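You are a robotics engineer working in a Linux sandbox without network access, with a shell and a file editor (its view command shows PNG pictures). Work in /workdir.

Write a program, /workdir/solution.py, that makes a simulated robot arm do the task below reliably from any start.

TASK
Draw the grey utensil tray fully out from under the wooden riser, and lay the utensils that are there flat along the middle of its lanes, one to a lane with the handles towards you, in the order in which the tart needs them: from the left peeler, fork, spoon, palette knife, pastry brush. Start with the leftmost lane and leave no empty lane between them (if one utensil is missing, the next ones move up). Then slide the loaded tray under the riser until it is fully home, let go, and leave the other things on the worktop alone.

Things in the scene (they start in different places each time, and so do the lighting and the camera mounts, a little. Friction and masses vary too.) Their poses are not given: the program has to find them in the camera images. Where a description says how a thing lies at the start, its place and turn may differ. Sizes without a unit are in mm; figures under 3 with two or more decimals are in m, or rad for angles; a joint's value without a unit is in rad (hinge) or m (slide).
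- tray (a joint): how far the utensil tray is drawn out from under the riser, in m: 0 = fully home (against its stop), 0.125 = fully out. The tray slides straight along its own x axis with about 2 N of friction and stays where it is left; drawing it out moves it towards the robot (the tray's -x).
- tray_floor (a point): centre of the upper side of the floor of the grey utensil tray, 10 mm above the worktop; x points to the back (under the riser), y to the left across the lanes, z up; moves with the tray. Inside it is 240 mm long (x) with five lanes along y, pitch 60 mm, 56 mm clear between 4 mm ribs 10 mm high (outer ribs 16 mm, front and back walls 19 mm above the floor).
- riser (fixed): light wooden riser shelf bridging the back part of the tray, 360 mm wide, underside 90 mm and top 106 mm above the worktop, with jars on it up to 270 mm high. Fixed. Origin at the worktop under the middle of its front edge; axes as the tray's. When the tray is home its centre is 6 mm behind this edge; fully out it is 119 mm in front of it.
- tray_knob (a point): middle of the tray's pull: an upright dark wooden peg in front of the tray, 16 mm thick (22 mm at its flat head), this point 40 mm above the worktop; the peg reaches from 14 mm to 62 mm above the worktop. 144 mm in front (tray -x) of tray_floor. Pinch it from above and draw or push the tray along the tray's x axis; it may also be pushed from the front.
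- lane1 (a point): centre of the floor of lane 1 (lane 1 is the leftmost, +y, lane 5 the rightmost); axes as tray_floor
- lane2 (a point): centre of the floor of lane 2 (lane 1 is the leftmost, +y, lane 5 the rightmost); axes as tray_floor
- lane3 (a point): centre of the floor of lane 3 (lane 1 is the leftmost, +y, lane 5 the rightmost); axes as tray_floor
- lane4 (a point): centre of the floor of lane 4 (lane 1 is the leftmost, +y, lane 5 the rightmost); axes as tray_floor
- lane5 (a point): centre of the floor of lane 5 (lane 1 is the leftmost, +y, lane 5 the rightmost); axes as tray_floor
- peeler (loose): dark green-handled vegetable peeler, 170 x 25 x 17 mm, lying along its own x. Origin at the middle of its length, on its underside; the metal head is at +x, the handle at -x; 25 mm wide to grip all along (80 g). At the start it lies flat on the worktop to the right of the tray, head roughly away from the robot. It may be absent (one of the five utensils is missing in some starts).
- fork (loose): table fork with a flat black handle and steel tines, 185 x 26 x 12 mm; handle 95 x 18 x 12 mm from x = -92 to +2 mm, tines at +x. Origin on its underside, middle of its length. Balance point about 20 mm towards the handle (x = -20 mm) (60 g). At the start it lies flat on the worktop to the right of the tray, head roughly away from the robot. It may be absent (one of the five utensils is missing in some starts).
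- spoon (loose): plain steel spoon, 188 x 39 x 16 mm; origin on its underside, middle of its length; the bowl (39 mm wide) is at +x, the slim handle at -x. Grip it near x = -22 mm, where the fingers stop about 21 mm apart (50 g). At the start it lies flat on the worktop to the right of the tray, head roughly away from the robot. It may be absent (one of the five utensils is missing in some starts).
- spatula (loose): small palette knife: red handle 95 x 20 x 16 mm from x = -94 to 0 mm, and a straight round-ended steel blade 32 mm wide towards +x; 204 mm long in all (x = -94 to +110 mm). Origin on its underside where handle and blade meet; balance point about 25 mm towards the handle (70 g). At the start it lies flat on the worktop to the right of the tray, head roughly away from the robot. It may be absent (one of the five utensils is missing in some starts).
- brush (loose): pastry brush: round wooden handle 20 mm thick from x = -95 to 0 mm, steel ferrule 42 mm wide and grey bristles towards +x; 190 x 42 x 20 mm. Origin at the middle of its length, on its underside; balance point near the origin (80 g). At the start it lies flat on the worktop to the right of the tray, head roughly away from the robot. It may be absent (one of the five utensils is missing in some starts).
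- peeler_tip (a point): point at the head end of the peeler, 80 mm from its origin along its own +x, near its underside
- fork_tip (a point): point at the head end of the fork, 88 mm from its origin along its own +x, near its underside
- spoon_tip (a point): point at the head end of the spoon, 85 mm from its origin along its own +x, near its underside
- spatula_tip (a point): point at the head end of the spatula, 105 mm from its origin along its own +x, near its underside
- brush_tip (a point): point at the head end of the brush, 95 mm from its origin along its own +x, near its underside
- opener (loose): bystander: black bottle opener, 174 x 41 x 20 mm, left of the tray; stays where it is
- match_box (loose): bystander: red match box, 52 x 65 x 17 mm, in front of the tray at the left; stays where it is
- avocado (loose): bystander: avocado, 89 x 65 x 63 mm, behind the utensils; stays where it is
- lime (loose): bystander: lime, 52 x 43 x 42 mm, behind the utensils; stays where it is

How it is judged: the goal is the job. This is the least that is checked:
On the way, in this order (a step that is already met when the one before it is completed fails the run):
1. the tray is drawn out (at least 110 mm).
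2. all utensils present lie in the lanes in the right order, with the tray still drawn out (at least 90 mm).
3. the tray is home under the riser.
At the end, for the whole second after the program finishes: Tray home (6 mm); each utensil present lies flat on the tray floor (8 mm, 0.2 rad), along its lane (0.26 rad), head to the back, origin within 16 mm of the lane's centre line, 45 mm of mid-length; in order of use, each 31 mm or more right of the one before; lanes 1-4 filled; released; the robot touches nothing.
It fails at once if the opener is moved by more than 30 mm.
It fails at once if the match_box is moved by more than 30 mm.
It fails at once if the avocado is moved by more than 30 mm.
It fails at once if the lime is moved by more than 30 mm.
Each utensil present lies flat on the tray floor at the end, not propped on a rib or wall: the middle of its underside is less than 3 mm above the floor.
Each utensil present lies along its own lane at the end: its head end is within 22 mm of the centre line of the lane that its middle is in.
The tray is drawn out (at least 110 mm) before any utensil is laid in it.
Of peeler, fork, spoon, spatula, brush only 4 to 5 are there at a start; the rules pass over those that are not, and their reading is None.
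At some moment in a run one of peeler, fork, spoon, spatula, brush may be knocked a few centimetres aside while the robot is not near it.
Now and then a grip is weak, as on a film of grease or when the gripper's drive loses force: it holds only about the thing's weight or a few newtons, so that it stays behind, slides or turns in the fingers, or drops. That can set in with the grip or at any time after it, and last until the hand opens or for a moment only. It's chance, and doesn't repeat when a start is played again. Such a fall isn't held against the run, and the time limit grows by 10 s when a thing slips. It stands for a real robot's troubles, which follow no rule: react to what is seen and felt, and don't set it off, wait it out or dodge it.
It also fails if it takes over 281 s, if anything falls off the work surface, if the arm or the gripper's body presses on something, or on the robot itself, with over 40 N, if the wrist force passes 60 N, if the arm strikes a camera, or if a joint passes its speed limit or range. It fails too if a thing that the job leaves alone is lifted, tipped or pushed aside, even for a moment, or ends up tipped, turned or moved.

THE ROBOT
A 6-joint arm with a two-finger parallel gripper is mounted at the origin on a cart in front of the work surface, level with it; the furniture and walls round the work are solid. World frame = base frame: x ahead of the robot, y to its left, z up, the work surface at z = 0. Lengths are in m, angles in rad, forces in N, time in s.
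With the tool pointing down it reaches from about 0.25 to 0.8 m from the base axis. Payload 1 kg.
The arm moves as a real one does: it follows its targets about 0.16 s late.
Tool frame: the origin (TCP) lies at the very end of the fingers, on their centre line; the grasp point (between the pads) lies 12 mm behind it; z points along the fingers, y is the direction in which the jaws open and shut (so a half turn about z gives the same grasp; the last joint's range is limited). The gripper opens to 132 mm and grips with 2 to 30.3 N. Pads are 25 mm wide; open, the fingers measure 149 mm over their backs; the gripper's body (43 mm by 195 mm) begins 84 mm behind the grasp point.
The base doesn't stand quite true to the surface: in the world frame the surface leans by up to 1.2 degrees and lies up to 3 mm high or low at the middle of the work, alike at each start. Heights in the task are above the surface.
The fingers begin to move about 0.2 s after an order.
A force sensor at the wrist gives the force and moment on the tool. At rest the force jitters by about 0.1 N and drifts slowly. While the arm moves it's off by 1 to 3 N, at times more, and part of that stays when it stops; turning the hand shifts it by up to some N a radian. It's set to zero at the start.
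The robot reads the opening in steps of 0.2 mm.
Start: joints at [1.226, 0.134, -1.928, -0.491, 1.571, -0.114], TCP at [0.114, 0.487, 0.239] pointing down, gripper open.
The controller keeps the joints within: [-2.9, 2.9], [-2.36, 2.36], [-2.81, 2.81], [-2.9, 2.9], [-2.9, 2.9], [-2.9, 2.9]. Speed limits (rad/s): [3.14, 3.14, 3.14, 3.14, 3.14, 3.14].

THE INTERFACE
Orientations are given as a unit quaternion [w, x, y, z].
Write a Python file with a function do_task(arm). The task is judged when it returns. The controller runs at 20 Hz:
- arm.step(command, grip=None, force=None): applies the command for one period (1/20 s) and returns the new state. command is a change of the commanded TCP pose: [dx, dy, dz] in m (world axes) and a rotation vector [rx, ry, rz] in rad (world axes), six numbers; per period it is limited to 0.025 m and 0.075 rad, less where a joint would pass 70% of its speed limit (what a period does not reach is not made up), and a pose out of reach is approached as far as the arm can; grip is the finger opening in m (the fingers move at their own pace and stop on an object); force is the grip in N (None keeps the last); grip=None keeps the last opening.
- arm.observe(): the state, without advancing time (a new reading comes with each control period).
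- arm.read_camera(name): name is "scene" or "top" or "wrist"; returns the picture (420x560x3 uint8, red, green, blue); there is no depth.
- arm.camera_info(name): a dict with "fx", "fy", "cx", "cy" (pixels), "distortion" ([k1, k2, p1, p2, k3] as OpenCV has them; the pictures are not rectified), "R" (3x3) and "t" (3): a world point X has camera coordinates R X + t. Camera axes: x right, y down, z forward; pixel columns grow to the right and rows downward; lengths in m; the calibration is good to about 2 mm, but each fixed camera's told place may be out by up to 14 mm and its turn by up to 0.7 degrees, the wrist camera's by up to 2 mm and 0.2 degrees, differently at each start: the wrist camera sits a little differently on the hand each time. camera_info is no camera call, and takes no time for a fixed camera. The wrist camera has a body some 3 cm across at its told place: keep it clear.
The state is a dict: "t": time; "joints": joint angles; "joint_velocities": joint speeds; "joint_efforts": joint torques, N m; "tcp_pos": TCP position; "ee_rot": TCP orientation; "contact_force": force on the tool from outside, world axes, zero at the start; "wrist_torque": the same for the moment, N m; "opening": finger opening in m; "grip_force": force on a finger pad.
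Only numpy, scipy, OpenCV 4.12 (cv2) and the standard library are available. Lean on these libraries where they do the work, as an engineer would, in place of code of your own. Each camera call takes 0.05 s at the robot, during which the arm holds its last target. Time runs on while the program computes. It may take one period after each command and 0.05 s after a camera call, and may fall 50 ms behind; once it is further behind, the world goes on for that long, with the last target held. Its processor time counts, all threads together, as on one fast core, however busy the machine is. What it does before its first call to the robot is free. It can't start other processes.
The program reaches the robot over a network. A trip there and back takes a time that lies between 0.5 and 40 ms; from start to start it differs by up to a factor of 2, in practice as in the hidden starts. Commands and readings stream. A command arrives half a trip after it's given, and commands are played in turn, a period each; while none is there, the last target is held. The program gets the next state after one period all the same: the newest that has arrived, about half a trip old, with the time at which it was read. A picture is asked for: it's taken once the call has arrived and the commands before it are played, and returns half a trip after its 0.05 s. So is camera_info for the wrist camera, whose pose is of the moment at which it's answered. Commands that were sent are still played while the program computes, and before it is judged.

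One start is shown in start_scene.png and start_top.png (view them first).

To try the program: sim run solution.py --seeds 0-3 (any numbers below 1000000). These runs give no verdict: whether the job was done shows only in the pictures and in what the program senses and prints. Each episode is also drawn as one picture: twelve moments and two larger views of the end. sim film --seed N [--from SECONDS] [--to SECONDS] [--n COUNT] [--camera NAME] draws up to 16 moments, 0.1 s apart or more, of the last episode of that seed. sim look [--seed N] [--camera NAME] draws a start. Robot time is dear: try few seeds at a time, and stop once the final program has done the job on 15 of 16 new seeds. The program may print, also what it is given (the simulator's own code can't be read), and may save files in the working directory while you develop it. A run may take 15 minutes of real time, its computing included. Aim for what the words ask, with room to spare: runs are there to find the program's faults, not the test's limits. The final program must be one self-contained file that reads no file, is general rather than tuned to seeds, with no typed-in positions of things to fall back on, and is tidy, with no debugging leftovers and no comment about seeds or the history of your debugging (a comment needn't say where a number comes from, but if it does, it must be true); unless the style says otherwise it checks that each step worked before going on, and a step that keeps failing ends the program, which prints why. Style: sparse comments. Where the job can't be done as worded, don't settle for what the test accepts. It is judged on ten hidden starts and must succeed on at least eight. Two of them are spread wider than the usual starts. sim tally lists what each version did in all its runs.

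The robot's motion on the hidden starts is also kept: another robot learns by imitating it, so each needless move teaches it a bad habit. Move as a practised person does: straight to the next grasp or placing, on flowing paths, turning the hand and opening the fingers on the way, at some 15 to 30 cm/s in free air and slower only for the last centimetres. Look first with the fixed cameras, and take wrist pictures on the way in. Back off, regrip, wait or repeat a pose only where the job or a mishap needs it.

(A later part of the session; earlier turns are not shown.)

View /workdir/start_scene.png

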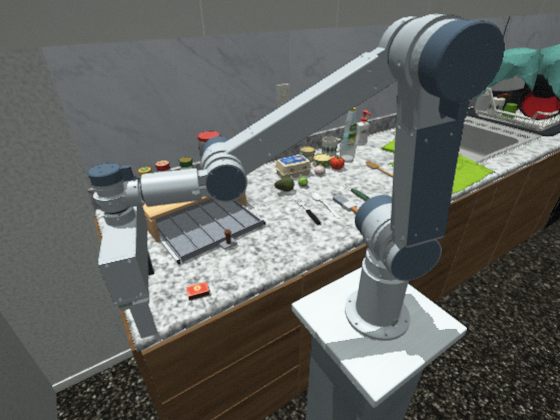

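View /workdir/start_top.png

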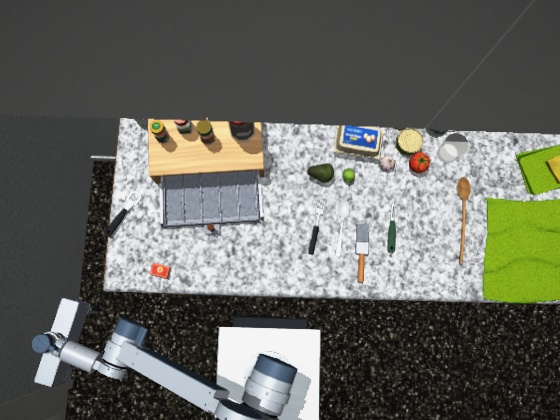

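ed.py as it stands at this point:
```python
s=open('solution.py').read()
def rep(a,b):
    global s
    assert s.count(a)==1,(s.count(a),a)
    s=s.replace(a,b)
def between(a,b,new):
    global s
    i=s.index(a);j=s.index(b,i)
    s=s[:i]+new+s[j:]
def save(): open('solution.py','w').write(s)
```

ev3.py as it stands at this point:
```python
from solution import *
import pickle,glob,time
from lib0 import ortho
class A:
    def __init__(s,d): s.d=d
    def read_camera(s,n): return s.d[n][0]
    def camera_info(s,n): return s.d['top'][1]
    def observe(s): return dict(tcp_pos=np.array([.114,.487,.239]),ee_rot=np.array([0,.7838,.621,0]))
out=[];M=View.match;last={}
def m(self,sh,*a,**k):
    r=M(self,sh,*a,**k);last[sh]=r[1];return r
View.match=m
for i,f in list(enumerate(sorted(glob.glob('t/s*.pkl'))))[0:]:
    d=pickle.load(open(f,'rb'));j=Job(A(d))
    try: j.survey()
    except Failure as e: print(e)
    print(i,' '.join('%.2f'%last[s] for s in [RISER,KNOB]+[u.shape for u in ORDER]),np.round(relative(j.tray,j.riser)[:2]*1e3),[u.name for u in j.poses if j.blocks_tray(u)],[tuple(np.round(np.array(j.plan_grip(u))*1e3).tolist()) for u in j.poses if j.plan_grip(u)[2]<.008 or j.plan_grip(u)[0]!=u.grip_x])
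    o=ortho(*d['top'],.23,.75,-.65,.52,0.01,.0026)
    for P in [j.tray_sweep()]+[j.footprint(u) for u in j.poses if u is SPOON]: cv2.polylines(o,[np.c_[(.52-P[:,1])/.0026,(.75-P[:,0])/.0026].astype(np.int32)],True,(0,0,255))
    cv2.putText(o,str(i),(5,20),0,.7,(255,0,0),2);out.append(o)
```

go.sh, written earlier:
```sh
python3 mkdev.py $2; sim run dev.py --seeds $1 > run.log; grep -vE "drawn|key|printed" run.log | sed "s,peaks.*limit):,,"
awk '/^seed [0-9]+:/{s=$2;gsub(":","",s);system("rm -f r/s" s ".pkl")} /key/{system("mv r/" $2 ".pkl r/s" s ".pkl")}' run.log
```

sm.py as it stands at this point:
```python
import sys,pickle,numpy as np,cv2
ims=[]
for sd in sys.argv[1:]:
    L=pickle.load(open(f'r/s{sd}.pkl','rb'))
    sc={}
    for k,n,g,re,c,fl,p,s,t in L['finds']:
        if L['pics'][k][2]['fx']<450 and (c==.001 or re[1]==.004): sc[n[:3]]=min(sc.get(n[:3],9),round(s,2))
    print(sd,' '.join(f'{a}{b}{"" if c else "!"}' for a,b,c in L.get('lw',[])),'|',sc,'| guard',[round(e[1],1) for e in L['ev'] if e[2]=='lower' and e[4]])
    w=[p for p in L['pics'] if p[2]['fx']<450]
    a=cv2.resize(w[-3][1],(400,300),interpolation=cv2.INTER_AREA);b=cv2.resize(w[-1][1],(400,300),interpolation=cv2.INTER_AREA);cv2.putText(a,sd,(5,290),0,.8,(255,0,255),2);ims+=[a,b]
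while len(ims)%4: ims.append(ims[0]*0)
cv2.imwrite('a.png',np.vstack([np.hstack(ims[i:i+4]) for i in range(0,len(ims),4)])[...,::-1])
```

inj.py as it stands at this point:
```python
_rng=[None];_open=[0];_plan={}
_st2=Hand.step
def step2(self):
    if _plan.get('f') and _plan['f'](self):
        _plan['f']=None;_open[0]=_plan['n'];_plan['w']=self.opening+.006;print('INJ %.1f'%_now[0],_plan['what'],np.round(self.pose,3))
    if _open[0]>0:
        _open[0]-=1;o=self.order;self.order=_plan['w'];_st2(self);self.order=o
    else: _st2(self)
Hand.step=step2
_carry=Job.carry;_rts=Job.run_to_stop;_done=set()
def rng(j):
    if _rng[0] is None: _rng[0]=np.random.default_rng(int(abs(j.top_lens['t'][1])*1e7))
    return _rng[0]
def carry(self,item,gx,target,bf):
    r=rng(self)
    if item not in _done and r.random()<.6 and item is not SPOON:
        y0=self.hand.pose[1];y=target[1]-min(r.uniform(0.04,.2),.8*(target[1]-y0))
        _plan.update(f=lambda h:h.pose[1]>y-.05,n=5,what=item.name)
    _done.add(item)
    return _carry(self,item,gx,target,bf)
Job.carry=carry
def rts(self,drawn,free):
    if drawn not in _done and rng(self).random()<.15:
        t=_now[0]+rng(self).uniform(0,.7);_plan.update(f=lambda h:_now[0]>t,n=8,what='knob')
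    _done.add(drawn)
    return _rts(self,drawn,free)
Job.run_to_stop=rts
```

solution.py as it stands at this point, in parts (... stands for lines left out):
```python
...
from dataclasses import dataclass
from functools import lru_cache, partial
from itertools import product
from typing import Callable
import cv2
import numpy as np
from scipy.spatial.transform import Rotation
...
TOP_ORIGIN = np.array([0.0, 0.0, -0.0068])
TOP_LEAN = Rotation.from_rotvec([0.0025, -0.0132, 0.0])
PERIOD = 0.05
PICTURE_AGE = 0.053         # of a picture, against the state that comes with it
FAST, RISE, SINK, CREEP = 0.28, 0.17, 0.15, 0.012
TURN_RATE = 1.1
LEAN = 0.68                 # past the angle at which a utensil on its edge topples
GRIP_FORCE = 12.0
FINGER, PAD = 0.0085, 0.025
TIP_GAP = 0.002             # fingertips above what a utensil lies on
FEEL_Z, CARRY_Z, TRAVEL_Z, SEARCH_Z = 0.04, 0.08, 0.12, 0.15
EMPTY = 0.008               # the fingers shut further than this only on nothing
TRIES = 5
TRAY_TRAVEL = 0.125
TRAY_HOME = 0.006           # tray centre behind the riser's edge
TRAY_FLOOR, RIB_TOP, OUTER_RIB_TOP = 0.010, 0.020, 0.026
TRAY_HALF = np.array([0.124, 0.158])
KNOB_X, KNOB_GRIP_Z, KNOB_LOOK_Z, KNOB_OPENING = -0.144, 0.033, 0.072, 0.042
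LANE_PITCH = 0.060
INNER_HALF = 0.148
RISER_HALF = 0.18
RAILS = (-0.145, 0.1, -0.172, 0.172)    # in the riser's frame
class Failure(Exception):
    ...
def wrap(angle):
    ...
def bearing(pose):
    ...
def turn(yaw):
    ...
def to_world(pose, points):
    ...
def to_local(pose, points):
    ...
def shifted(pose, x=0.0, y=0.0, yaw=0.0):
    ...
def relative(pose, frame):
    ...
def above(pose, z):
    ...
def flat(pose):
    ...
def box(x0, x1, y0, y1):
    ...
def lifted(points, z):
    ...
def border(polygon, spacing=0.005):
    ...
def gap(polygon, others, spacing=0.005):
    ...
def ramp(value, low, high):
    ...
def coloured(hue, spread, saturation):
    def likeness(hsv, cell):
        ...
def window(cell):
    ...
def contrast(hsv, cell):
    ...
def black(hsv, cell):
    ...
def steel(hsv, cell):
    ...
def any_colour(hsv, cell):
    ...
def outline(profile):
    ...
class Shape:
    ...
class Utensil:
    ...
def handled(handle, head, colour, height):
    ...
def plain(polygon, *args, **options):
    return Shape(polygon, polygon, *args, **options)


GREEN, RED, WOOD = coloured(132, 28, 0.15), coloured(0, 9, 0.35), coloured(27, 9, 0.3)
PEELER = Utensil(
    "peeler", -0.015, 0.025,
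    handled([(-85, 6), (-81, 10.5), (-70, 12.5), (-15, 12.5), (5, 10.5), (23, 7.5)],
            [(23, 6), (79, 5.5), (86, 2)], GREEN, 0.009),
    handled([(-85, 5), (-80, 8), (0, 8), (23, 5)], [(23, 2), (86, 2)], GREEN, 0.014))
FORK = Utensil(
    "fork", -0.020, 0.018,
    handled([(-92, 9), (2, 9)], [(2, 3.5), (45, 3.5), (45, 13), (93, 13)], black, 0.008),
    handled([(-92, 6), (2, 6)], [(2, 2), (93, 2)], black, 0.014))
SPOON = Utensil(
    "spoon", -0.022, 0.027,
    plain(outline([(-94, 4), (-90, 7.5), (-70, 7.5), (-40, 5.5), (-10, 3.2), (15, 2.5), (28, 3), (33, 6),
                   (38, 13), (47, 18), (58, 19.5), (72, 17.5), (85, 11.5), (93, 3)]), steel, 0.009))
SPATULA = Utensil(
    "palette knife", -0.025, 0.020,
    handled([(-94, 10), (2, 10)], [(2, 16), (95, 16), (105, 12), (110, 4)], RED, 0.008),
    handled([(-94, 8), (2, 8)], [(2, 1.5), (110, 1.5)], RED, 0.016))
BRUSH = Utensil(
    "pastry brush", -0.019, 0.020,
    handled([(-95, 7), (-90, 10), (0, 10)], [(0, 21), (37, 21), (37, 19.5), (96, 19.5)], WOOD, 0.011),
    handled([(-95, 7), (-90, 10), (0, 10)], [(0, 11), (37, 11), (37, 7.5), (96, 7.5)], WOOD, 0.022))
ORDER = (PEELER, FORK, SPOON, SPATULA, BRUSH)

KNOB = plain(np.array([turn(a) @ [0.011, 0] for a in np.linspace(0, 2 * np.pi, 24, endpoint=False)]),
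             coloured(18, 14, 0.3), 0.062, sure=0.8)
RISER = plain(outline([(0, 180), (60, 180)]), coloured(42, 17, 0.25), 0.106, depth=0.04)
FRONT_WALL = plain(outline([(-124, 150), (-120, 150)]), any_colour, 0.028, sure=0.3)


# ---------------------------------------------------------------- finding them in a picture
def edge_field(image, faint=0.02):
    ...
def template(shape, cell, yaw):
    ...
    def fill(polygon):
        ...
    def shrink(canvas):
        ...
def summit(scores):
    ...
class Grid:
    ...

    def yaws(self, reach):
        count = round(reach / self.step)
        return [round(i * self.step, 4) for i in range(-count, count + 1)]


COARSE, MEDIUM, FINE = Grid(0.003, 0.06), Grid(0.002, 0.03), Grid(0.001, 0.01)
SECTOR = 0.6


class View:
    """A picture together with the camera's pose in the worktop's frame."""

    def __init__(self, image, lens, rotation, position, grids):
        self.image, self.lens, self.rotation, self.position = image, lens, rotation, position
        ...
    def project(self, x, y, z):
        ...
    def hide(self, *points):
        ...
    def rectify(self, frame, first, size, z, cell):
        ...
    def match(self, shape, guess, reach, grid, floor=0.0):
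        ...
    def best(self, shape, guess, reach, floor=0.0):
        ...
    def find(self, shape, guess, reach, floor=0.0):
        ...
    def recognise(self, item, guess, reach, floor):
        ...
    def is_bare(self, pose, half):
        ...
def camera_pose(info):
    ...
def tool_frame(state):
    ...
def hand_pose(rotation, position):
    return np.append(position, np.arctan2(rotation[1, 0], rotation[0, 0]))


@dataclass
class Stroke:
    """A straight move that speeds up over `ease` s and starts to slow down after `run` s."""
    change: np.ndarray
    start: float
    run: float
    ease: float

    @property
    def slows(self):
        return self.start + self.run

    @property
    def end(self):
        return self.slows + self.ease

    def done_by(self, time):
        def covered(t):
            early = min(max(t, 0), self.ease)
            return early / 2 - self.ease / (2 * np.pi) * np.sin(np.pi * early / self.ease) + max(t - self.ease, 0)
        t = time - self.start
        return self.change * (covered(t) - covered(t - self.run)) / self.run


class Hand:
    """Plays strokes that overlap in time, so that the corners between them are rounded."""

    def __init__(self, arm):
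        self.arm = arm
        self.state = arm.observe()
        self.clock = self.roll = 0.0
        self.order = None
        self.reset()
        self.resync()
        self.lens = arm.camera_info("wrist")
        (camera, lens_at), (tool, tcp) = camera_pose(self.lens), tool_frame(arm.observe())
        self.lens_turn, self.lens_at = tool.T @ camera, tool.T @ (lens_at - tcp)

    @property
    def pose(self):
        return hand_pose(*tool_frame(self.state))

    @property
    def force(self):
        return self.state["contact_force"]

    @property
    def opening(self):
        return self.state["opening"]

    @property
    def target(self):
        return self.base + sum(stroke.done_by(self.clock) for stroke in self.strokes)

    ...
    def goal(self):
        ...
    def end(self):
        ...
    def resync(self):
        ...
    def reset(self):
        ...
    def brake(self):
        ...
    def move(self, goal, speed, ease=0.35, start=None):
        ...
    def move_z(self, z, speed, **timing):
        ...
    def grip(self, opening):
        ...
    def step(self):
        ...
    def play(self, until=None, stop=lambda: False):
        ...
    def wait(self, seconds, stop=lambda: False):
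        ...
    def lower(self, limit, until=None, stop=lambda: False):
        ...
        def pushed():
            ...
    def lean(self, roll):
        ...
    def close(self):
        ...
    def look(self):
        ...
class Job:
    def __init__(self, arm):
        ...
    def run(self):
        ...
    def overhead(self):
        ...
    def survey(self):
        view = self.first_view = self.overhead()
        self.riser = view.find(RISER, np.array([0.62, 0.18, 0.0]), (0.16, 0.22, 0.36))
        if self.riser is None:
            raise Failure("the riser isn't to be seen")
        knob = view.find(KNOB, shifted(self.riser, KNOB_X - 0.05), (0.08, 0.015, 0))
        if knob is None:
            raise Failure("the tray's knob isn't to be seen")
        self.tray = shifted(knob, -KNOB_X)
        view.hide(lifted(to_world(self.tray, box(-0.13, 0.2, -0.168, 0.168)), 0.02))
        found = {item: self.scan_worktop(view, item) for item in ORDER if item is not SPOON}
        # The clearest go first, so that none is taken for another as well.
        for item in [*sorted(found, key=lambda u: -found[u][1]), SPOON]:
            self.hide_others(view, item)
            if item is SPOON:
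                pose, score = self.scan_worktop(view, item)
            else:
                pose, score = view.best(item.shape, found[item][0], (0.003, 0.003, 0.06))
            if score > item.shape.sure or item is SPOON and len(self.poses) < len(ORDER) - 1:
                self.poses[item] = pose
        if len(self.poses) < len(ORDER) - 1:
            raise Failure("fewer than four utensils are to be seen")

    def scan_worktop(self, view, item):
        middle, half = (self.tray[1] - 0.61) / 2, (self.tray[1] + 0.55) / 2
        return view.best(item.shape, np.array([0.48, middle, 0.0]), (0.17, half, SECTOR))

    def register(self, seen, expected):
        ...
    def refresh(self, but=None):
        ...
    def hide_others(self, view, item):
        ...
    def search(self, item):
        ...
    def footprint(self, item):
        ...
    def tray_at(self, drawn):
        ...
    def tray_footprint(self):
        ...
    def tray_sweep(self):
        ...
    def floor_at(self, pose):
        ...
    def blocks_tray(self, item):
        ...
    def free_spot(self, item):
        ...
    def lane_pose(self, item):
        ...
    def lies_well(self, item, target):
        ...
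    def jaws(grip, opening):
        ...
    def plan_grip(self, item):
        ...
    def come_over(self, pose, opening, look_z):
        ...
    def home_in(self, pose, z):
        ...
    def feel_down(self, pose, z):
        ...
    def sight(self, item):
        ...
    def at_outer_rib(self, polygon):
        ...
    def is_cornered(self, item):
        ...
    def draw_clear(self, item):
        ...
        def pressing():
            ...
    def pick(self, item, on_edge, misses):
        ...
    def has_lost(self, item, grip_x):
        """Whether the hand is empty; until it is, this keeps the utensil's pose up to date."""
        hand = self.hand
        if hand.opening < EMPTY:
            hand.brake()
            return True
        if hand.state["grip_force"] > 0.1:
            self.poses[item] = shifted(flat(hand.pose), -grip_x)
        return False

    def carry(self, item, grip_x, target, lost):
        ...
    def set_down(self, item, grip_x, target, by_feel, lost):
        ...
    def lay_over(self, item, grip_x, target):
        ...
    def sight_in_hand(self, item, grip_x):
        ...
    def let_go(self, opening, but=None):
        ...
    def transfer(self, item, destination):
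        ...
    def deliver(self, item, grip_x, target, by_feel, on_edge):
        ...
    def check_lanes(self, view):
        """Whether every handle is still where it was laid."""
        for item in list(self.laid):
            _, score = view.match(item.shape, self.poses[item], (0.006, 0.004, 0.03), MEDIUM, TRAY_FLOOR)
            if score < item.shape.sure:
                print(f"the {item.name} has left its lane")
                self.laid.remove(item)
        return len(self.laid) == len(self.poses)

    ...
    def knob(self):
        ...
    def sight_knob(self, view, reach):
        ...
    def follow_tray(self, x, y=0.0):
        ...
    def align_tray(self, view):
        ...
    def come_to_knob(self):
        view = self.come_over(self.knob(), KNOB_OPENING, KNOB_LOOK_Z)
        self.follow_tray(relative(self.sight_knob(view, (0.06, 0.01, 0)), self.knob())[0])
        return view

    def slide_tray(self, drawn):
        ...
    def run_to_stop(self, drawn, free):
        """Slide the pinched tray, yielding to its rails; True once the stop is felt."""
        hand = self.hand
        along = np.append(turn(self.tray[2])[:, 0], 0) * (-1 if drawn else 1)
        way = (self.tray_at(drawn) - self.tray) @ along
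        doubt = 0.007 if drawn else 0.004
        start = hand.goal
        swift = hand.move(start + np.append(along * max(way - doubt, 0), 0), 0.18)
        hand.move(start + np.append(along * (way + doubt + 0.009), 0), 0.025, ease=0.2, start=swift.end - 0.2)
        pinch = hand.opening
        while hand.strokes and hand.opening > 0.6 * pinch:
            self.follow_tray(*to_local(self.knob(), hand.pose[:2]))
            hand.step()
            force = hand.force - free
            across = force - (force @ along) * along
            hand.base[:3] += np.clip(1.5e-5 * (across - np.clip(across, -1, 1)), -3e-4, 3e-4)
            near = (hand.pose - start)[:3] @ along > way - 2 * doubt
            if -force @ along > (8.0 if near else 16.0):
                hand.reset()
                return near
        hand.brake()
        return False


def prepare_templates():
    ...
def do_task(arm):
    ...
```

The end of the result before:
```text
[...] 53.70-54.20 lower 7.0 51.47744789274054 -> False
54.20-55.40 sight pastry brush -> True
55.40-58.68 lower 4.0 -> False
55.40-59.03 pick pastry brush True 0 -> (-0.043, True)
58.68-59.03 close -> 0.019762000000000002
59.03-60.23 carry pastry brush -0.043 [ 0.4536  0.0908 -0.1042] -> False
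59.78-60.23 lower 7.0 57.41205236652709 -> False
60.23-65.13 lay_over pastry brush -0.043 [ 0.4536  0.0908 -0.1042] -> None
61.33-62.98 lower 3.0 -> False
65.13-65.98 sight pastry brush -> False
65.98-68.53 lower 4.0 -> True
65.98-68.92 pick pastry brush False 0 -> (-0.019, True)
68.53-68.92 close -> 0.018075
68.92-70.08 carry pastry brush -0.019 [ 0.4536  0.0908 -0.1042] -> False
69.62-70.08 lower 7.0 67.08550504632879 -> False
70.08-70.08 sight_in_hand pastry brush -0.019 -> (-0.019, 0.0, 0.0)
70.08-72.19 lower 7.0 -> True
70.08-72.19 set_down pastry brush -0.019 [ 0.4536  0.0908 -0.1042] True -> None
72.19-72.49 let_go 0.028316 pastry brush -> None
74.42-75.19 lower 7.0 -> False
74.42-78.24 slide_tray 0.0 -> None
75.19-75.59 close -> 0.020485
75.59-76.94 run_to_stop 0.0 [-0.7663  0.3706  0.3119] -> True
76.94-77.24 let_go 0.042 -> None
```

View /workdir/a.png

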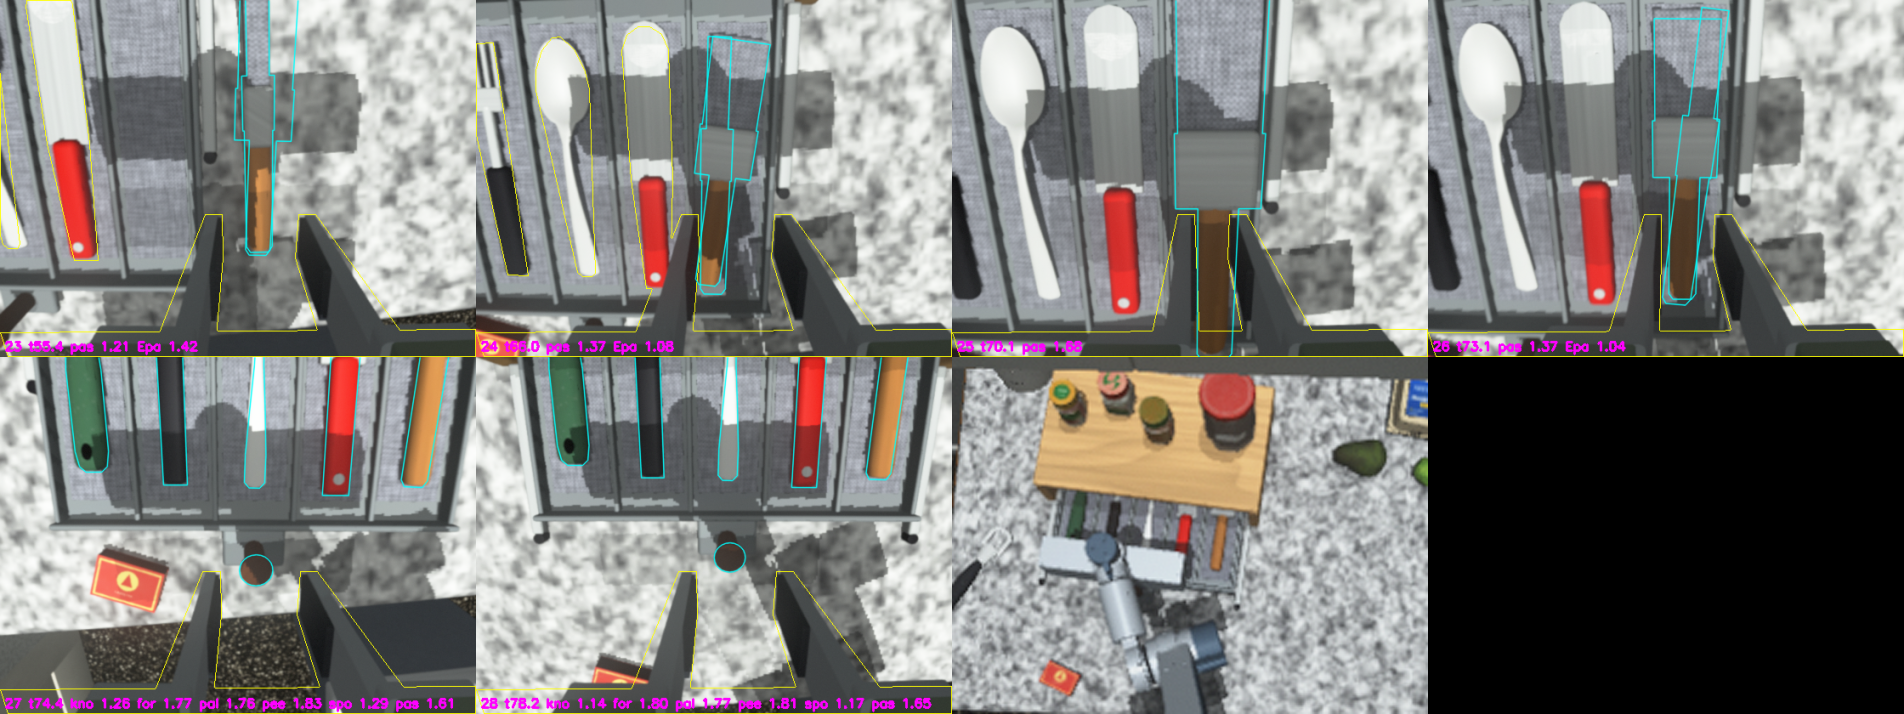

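```bash
cd /workdir; sed -i 's/coloured(18, 14, 0.3)/coloured(18, 16, 0.22)/' solution.py; cat > ev7.py <<'E'
from solution import *
import pickle,glob
class A:
    def __init__(s,d): s.d=d
    def read_camera(s,n): return s.d[n][0]
    def camera_info(s,n): return s.d['top'][1]
    def observe(s): return dict(tcp_pos=np.array([.114,.487,.239]),ee_rot=np.array([0,.7838,.621,0]))
U=[];R=[];K=[]
for i,f in enumerate(sorted(glob.glob('t/s*.pkl'))):
    j=Job(A(pickle.load(open(f,'rb'))));j.survey();U+=list(j.poses.values());R.append(j.riser);K.append(relative(j.tray,j.riser)[:2])
    g=[(u.name,np.round(np.array(j.plan_grip(u))*1e3)) for u in j.poses if j.plan_grip(u)[2]<.005 or j.plan_grip(u)[0]!=u.grip_x]
    if g: print(i,g)
for a in (U,R,K): print(np.round(np.percentile(a,[0,1,10,50,90,99,100],axis=0).T,3))
print(np.round(np.sort(np.abs(np.array(U)[:,2]))[-12:],2))
for sd in (42,43,45,46,44,47,48,49,50,53):
    L=pickle.load(open(f'r/s{sd}.pkl','rb'))
    print(sd,[(n[:3],round(s,2)) for k,n,g,re,c,fl,p,s,t in L['finds'] if tuple(re)==(.006,.004,.03) and s<1.4])
E
python3 ev7.py
```

```text
[[ 0.331  0.348  0.384  0.447  0.52   0.56   0.587]
 [-0.547 -0.515 -0.458 -0.293 -0.092 -0.013  0.01 ]
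 [-0.636 -0.36  -0.196 -0.015  0.187  0.392  0.476]]
[[ 0.556  0.557  0.573  0.623  0.663  0.689  0.693]
 [ 0.086  0.088  0.112  0.177  0.216  0.25   0.255]
 [-0.123 -0.117 -0.108 -0.01   0.092  0.116  0.122]]
[[-0.025 -0.024 -0.021 -0.009  0.003  0.006  0.007]
 [-0.005 -0.004 -0.003 -0.     0.002  0.003  0.003]]
[0.33 0.34 0.35 0.35 0.37 0.43 0.46 0.46 0.46 0.48 0.57 0.64]
42 [('spo', 0.33)]
43 [('spo', -0.05), ('spo', 1.27)]
45 [('pee', 0.57)]
46 [('pal', 0.44), ('spo', 1.28), ('spo', 1.36), ('spo', 1.24)]
44 [('spo', 1.31)]
47 [('pee', 0.97), ('pee', 1.02)]
48 []
49 [('spo', 1.29), ('spo', 1.17)]
50 [('spo', 1.36)]
53 [('spo', 1.29), ('spo', 1.36)]
```

```bash
cd /workdir; python3 - <<'E'
from ed import *
rep("SECTOR = 0.6\n","SECTOR = 0.78               # most yaw that one match covers to either side\n")
rep('''        middle, half = (self.tray[1] - 0.61) / 2, (self.tray[1] + 0.55) / 2
        return view.best(item.shape, np.array([0.48, middle, 0.0]), (0.17, half, SECTOR))''','''        """Search all of the worktop within reach to the right of the tray's middle."""
        left, right = self.tray[1] - 0.03, -0.6
        middle = np.array([0.48, (left + right) / 2, 0.0])
        return view.best(item.shape, middle, (0.18, (left - right) / 2, SECTOR))''')
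rep('''(0.006, 0.004, 0.03), MEDIUM, TRAY_FLOOR)
            if score < item.shape.sure:''','''(0.03, 0.004, 0.03), MEDIUM, TRAY_FLOOR)
            if score < 0.85:''')
rep("Whether every handle is still where it was laid.","Whether every handle is still on the line where it was laid.")
save()
s=open('inj.py').read().replace(" and item is not SPOON","").replace("r.uniform(0.04,.2)","r.uniform(0.02,.28)");open('inj3.py','w').write(s)
E
python3 ev3.py | awk '{for(i=4;i<=8;i++){if($i>0.9){if(!(i in lo)||$i<lo[i])lo[i]=$i}else{if($i>hi[i])hi[i]=$i;n++}}}END{for(i=4;i<=8;i++)print lo[i],hi[i];print n}'
bash go.sh 12; bash go.sh 60-65 inj3.py; python3 sm.py 12 60 61 62 63 64 65;  python3 an.py 12 e | grep spot
```

View /workdir/a.png

```text
1.28 0.53
1.31 0.78
1.05 0.73
1.37 0.37
1.37 0.82
38
seed 12: ran (63.74 s, 1.24 s of it while the program computed)
   {'wrist_N': 24.95, 'joint_speed': 0.3}
1 run
seed 60: ran (70.06 s, 1.81 s of it while the program computed)
   {'wrist_N': 24.08, 'joint_speed': 0.31}
    INJ 12.1 peeler [0.442 0.141 0.082 0.107]
    lost hold of the peeler
    INJ 22.6 spoon [ 0.468 -0.083  0.074  0.007]
    lost hold of the spoon
    INJ 38.2 palette knife [ 0.385 -0.118  0.081  0.002]
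    lost hold of the palette knife
    INJ 61.8 pastry brush [ 0.44  -0.013  0.082  0.145]
    lost hold of the pastry brush
seed 61: ran (8.54 s, 1.02 s of it while the program computed)
   {'wrist_N': 9.47, 'joint_speed': 0.26}
    INJ 5.1 knob [0.488 0.155 0.034 0.047]
    the tray didn't reach its stop
    stopped: the wrist camera doesn't see the tray's knob
seed 62: ran (8.41 s, 1.08 s of it while the program computed)
   {'wrist_N': 12.68, 'joint_speed': 0.21}
    INJ 5.0 knob [ 0.463  0.244  0.034 -0.057]
    the tray didn't reach its stop
    stopped: the wrist camera doesn't see the tray's knob
seed 63: ran (72.57 s, 1.63 s of it while the program computed)
   {'wrist_N': 24.75, 'joint_speed': 0.26}
    INJ 13.3 peeler [ 0.435  0.069  0.083 -0.007]
    lost hold of the peeler
    INJ 37.7 spoon [ 0.435  0.115  0.083 -0.007]
    lost hold of the spoon
    INJ 54.1 pastry brush [ 0.373 -0.07   0.082 -0.121]
    lost hold of the pastry brush
seed 64: ran (8.37 s, 1.13 s of it while the program computed)
   {'wrist_N': 8.16, 'joint_speed': 0.25}
    INJ 5.0 knob [ 0.418  0.234  0.034 -0.044]
    the tray didn't reach its stop
    stopped: the wrist camera doesn't see the tray's knob
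seed 65: ran (75.52 s, 1.12 s of it while the program computed)
   {'wrist_N': 22.87, 'joint_speed': 0.3}
    INJ 21.6 fork [ 0.434  0.035  0.083 -0.079]
    lost hold of the fork
    lost hold of the fork
    INJ 48.1 palette knife [ 0.418 -0.066  0.08  -0.078]
    lost hold of the palette knife
    INJ 72.0 knob [ 0.326  0.127  0.034 -0.07 ]
    the tray didn't reach its stop
    stopped: the wrist camera doesn't see the tray's knob
6 run
12 pee[0, 0, 8] pal[-2, 0, 8] pee[-1, 0, -2] for[-1, 0, -1] spo[1, 0, 1] pal[-4, 0, -2] pas[-2, 0, -2] | {'pee': 1.6, 'pal': 1.63, 'kno': 1.51, 'wal': 0.87, 'for': 1.52, 'spo': 1.43, 'pas': 1.58} | guard [7.6]
60 pee[-3, 5, 63]! pee[-2, 2, 77] spo[2, 1, -3] pal[3, 0, -9] pas[5, 7, -10] | {'kno': 1.54, 'wal': 0.86, 'pee': 0.43, 'Epe': 0.51, 'spo': 0.73, 'pal': 0.39, 'Epa': 0.3, 'pas': 0.4} | guard [16.6, 32.0, 41.8, 45.1]
61  | {'kno': 0.41, 'wal': 0.81} | guard []
3.80-3.80 free_spot peeler -> [ 0.39   -0.145   0.0483]
9.78-9.78 free_spot palette knife -> [ 0.42   -0.28    0.0483]
Traceback (most recent call last):
  File "/workdir/sm.py", line 10, in <module>
    a=cv2.resize(w[-3][1],(400,300),interpolation=cv2.INTER_AREA);b=cv2.resize(w[-1][1],(400,300),interpolation=cv2.INTER_AREA);cv2.putText(a,sd,(5,290),0,.8,(255,0,255),2);ims+=[a,b]
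                 ~^^^^
IndexError: list index out of range
```

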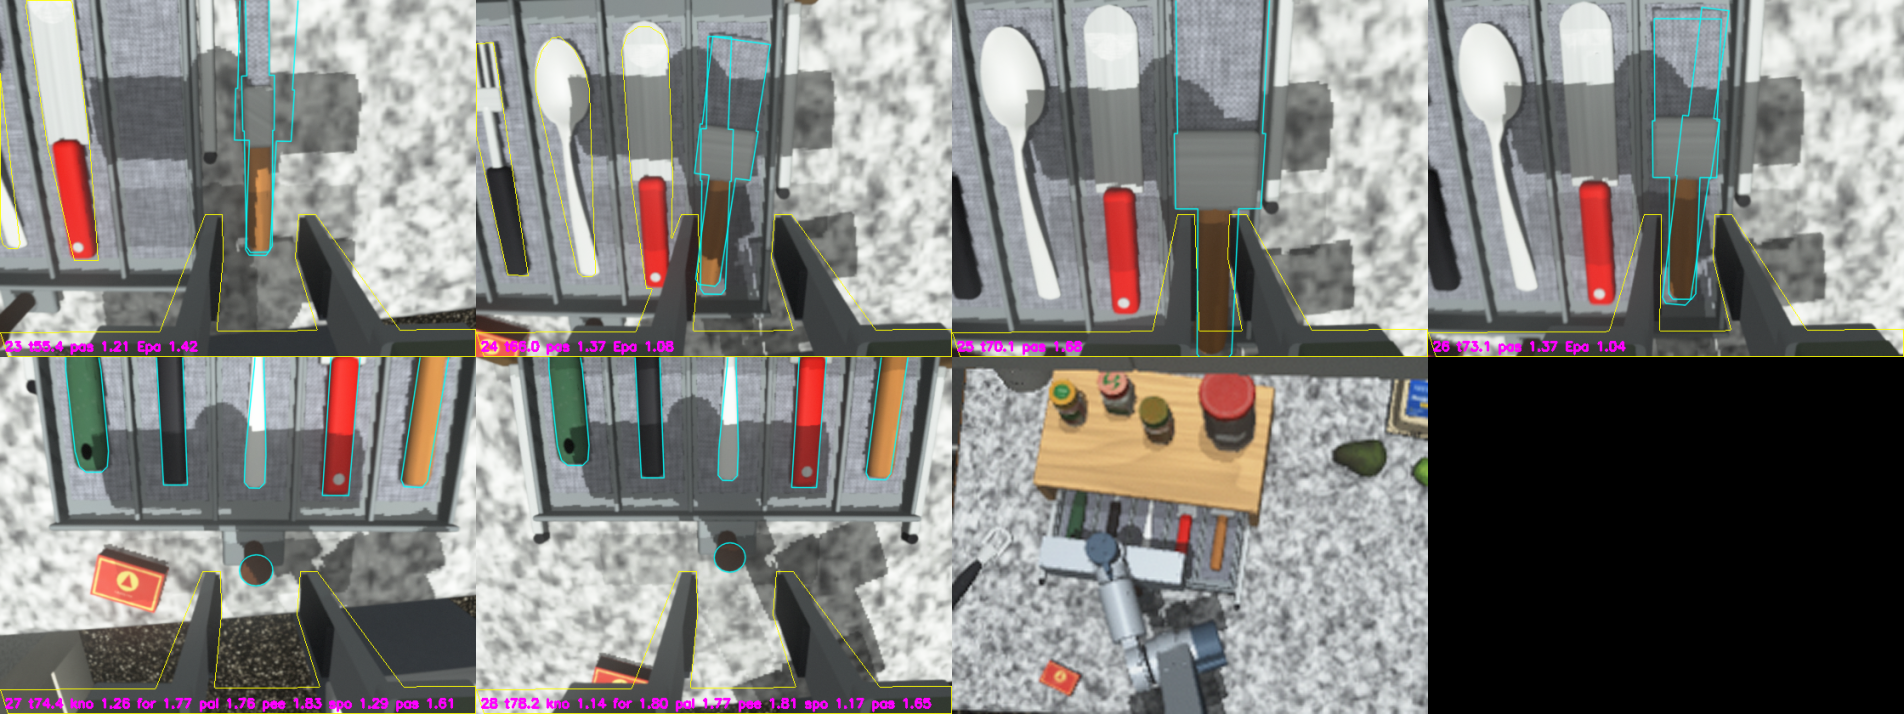

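```bash
cd /workdir; python3 - <<'E'
from ed import *
rep('''        while hand.strokes and hand.opening > 0.6 * pinch:
            self.follow_tray(*to_local(self.knob(), hand.pose[:2]))
''','''        while hand.strokes and hand.opening > 0.6 * pinch:
            if hand.touching:
                self.follow_tray(*to_local(self.knob(), hand.pose[:2]))
''')
rep('''        if hand.state["grip_force"] > 0.1:''','''        if hand.touching:''')
rep('''    @property
    def target(self):''','''    @property
    def touching(self):
        return self.opening > EMPTY and self.state["grip_force"] > 0.1

    @property
    def target(self):''')
rep("self.sight_knob(view, (0.06, 0.01, 0))","self.sight_knob(view, (TRAY_TRAVEL, 0.01, 0))")
rep('''            if item is SPOON:
                pose, score = self.scan_worktop(view, item)
            else:
                pose, score = view.best(item.shape, found[item][0], (0.003, 0.003, 0.06))
            if score > item.shape.sure or item is SPOON and len(self.poses) < len(ORDER) - 1:
                self.poses[item] = pose
''','''            if item is SPOON:
                pose, score = self.scan_worktop(view, item)
                there = score > item.shape.sure or len(self.poses) < len(ORDER) - 1
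            else:
                pose, score = view.best(item.shape, found[item][0], (0.003, 0.003, 0.06))
                there = score > item.shape.sure + 0.15
            if there:
                self.poses[item] = pose
''')
save()
E
sed -i 's/w\[-3\]/w[max(-3,-len(w))]/' sm.py
python3 an.py 12 s 6.8 7.9; python3 an.py 60 p 12 20; cp a.png b.png
bash go.sh 61-62 inj3.py;bash go.sh 64-65 inj3.py; python3 sm.py 60 61 62 63 64 65
```

View /workdir/a.png

View /workdir/b.png

```text
6.81 [ 375.  -145.7   29.9   48.3] [ 376.9 -145.2   38.    51.1] [-0.1  0.4 -0.6] [ 0.004  0.043 -0.001] 24.8 0.0 12.0
6.86 [ 375.  -145.7   28.6   48.3] [ 377.  -145.2   36.2   51.2] [ 0.3  0.4 -0.2] [0.001 0.014 0.014] 24.8 0.0 12.0
6.91 [ 375.  -145.7   27.1   48.3] [ 377.1 -145.5   34.7   50.8] [-0.1  1.   0.1] [-0.011  0.003  0.007] 24.8 0.0 12.0
6.96 [ 375.  -145.7   24.9   48.3] [ 376.9 -145.6   32.9   50.4] [ 0.2  1.2 -0.5] [-0.013  0.029 -0.003] 24.8 0.0 12.0
7.01 [ 375.  -145.7   22.5   48.3] [ 376.6 -145.6   31.2   49.9] [ 0.1  0.8 -0.4] [-0.003  0.032  0.001] 24.8 0.0 12.0
7.06 [ 375.  -145.7   20.    48.3] [ 376.3 -145.7   29.3   49.5] [ 0.6  0.5 -1.2] [-0.014  0.019  0.007] 24.8 0.0 12.0
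7.11 [ 375.  -145.7   17.5   48.3] [ 376.1 -145.7   27.2   49.2] [ 0.   0.5 -0.4] [-0.005  0.013  0.01 ] 24.8 0.0 12.0
7.16 [ 375.  -145.7   15.    48.3] [ 375.8 -145.7   24.7   49. ] [-1.1  0.  -0.7] [-0.004  0.001  0.012] 24.8 0.0 12.0
7.21 [ 375.  -145.7   12.5   48.3] [ 375.4 -145.5   22.    48.9] [-0.9  0.  -0.1] [0.    0.009 0.007] 24.8 0.0 12.0
7.26 [ 375.  -145.7   10.    48.3] [ 375.  -145.3   19.2   48.8] [-1.1 -0.1 -0.3] [-0.009  0.006  0.014] 24.8 0.0 12.0
7.31 [ 375.  -145.7    7.6   48.3] [ 374.5 -145.1   16.4   48.8] [-0.5 -0.3 -0.5] [0.001 0.003 0.011] 24.8 0.0 12.0
7.36 [ 375.  -145.7    5.4   48.3] [ 374.  -144.9   13.7   48.7] [-0.3 -0.2  0.1] [0.    0.005 0.006] 24.8 0.0 12.0
7.41 [ 375.  -145.7    3.9   48.3] [ 373.6 -144.6   11.    48.7] [-0.1 -0.4  1.2] [-0.027 -0.057 -0.027] 24.8 0.0 12.0
7.46 [ 375.  -145.7    2.9   48.3] [ 373.4 -144.5    8.6   48.7] [-0.6  0.2  1.9] [-0.011 -0.065  0.001] 24.8 0.0 12.0
7.51 [ 375.  -145.7    2.6   48.3] [ 373.4 -144.5    6.5   48.7] [-0.2  0.1  1.5] [ 0.009 -0.073  0.007] 24.8 0.0 12.0
7.56 [ 375.  -145.7    2.5   48.3] [ 373.7 -144.7    4.8   48.7] [-0.3  0.   0.8] [ 0.022 -0.081  0.013] 24.8 0.0 12.0
7.61 [ 375.  -145.7    2.5   48.3] [ 374.  -144.9    3.7   48.7] [-3.4  1.8  8.2] [0.321 0.459 0.028] 24.8 0.0 12.0
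7.66 [ 374.  -144.9    4.2   48.7] [ 374.8 -145.4    3.8   48.8] [-2.8  1.1  9.7] [0.292 0.478 0.047] 24.8 0.034823 12.0
7.85 [ 374.  -144.9    4.2   48.7] [ 375.  -145.5    3.6   48.8] [ 0.3  0.2 -0.1] [ 0.017 -0.034  0.014] 25.8 0.034823 0.0
7.90 [ 374.  -144.9    4.2   48.7] [ 375.  -145.5    3.7   48.8] [-0.3 -0.  -0.1] [ 0.001  0.019 -0.005] 31.3 0.034823 0.0
seed 61: ran (75.56 s, 1.5 s of it while the program computed)
   {'wrist_N': 25.49, 'joint_speed': 0.27}
    INJ 5.0 knob [0.488 0.155 0.034 0.047]
    the tray didn't reach its stop
    INJ 15.1 peeler [ 0.503  0.127  0.083 -0.023]
    lost hold of the peeler
    INJ 47.2 palette knife [ 0.438 -0.075  0.081  0.102]
    lost hold of the palette knife
seed 62: ran (75.59 s, 1.79 s of it while the program computed)
   {'wrist_N': 23.37, 'joint_speed': 0.37}
    INJ 4.9 knob [ 0.463  0.244  0.034 -0.056]
    the tray didn't reach its stop
    INJ 25.4 fork [ 0.474  0.185  0.082 -0.077]
    lost hold of the fork
    the fork stood on its edge
    INJ 44.1 spoon [ 0.443  0.044  0.082 -0.019]
    lost hold of the spoon
2 run
seed 64: ran (91.69 s, 1.62 s of it while the program computed)
   {'wrist_N': 23.67, 'joint_speed': 0.27}
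    INJ 4.8 knob [ 0.418  0.234  0.034 -0.044]
    the tray didn't reach its stop
    INJ 26.1 fork [ 0.425  0.013  0.081 -0.046]
    lost hold of the fork
    INJ 49.5 spoon [ 0.429  0.066  0.083 -0.039]
    lost hold of the spoon
    INJ 64.5 palette knife [ 0.42   0.033  0.081 -0.049]
    lost hold of the palette knife
seed 65: ran (79.78 s, 1.16 s of it while the program computed)
   {'wrist_N': 23.14, 'joint_speed': 0.3}
    INJ 21.6 fork [ 0.435  0.035  0.083 -0.078]
    lost hold of the fork
    lost hold of the fork
    INJ 48.1 palette knife [ 0.418 -0.066  0.08  -0.078]
    lost hold of the palette knife
    INJ 72.3 knob [ 0.326  0.127  0.034 -0.07 ]
    the tray didn't reach its stop
2 run
60 pee[-3, 5, 63]! pee[-2, 2, 77] spo[2, 1, -3] pal[3, 0, -9] pas[5, 7, -10] | {'kno': 1.54, 'wal': 0.86, 'pee': 0.43, 'Epe': 0.51, 'spo': 0.73, 'pal': 0.39, 'Epa': 0.3, 'pas': 0.4} | guard [16.6, 32.0, 41.8, 45.1]
61 pee[1, 0, 0] for[0, 0, 5] spo[0, 0, 1] pal[5, 0, 12] pas[-3, 0, -7] | {'kno': 1.48, 'wal': 0.81, 'pee': -0.01, 'Epe': 0.41, 'for': 1.52, 'spo': 1.3, 'pal': 0.47, 'Epa': 0.51, 'pas': 1.45} | guard [24.1, 51.0]
62 pee[0, 0, 2] for[0, 0, -14] spo[2, 1, -7] pal[-2, 0, -4] pas[-3, -1, -11] | {'kno': 1.61, 'wal': 0.88, 'pee': 1.66, 'for': 0.22, 'Efo': 0.67, 'spo': 0.59, 'pal': 1.6, 'pas': 1.53} | guard [52.6]
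63 pee[1, 2, 3] for[0, 1, 4] spo[-1, -4, 38] pal[-1, 0, 3] pas[3, 1, -19] | {'kno': 1.57, 'wal': 0.85, 'pee': 1.58, 'for': 1.63, 'spo': 0.39, 'pal': 1.65, 'pas': 0.24, 'Epa': 0.14} | guard [21.6]
64 pee[1, 0, 6] for[0, 0, -2] spo[4, 1, 4] pal[0, 0, -5] pas[0, -1, -11] | {'kno': 1.52, 'wal': 0.88, 'pee': 1.66, 'for': 0.44, 'Efo': 0.62, 'spo': 0.31, 'pal': 0.25, 'pas': 1.47, 'Epa': 1.07} | guard [31.3, 54.7, 58.5, 68.4]
65 pee[-1, 0, -9] for[-1, -1, -6] spo[-1, 0, -2] pal[-4, 0, 0] pas[-2, 0, -4] | {'kno': 1.55, 'wal': 0.87, 'pee': 1.55, 'for': 0.48, 'Efo': 0.9, 'spo': 1.52, 'pal': 0.29, 'pas': 1.55} | guard [34.6, 51.8]
```

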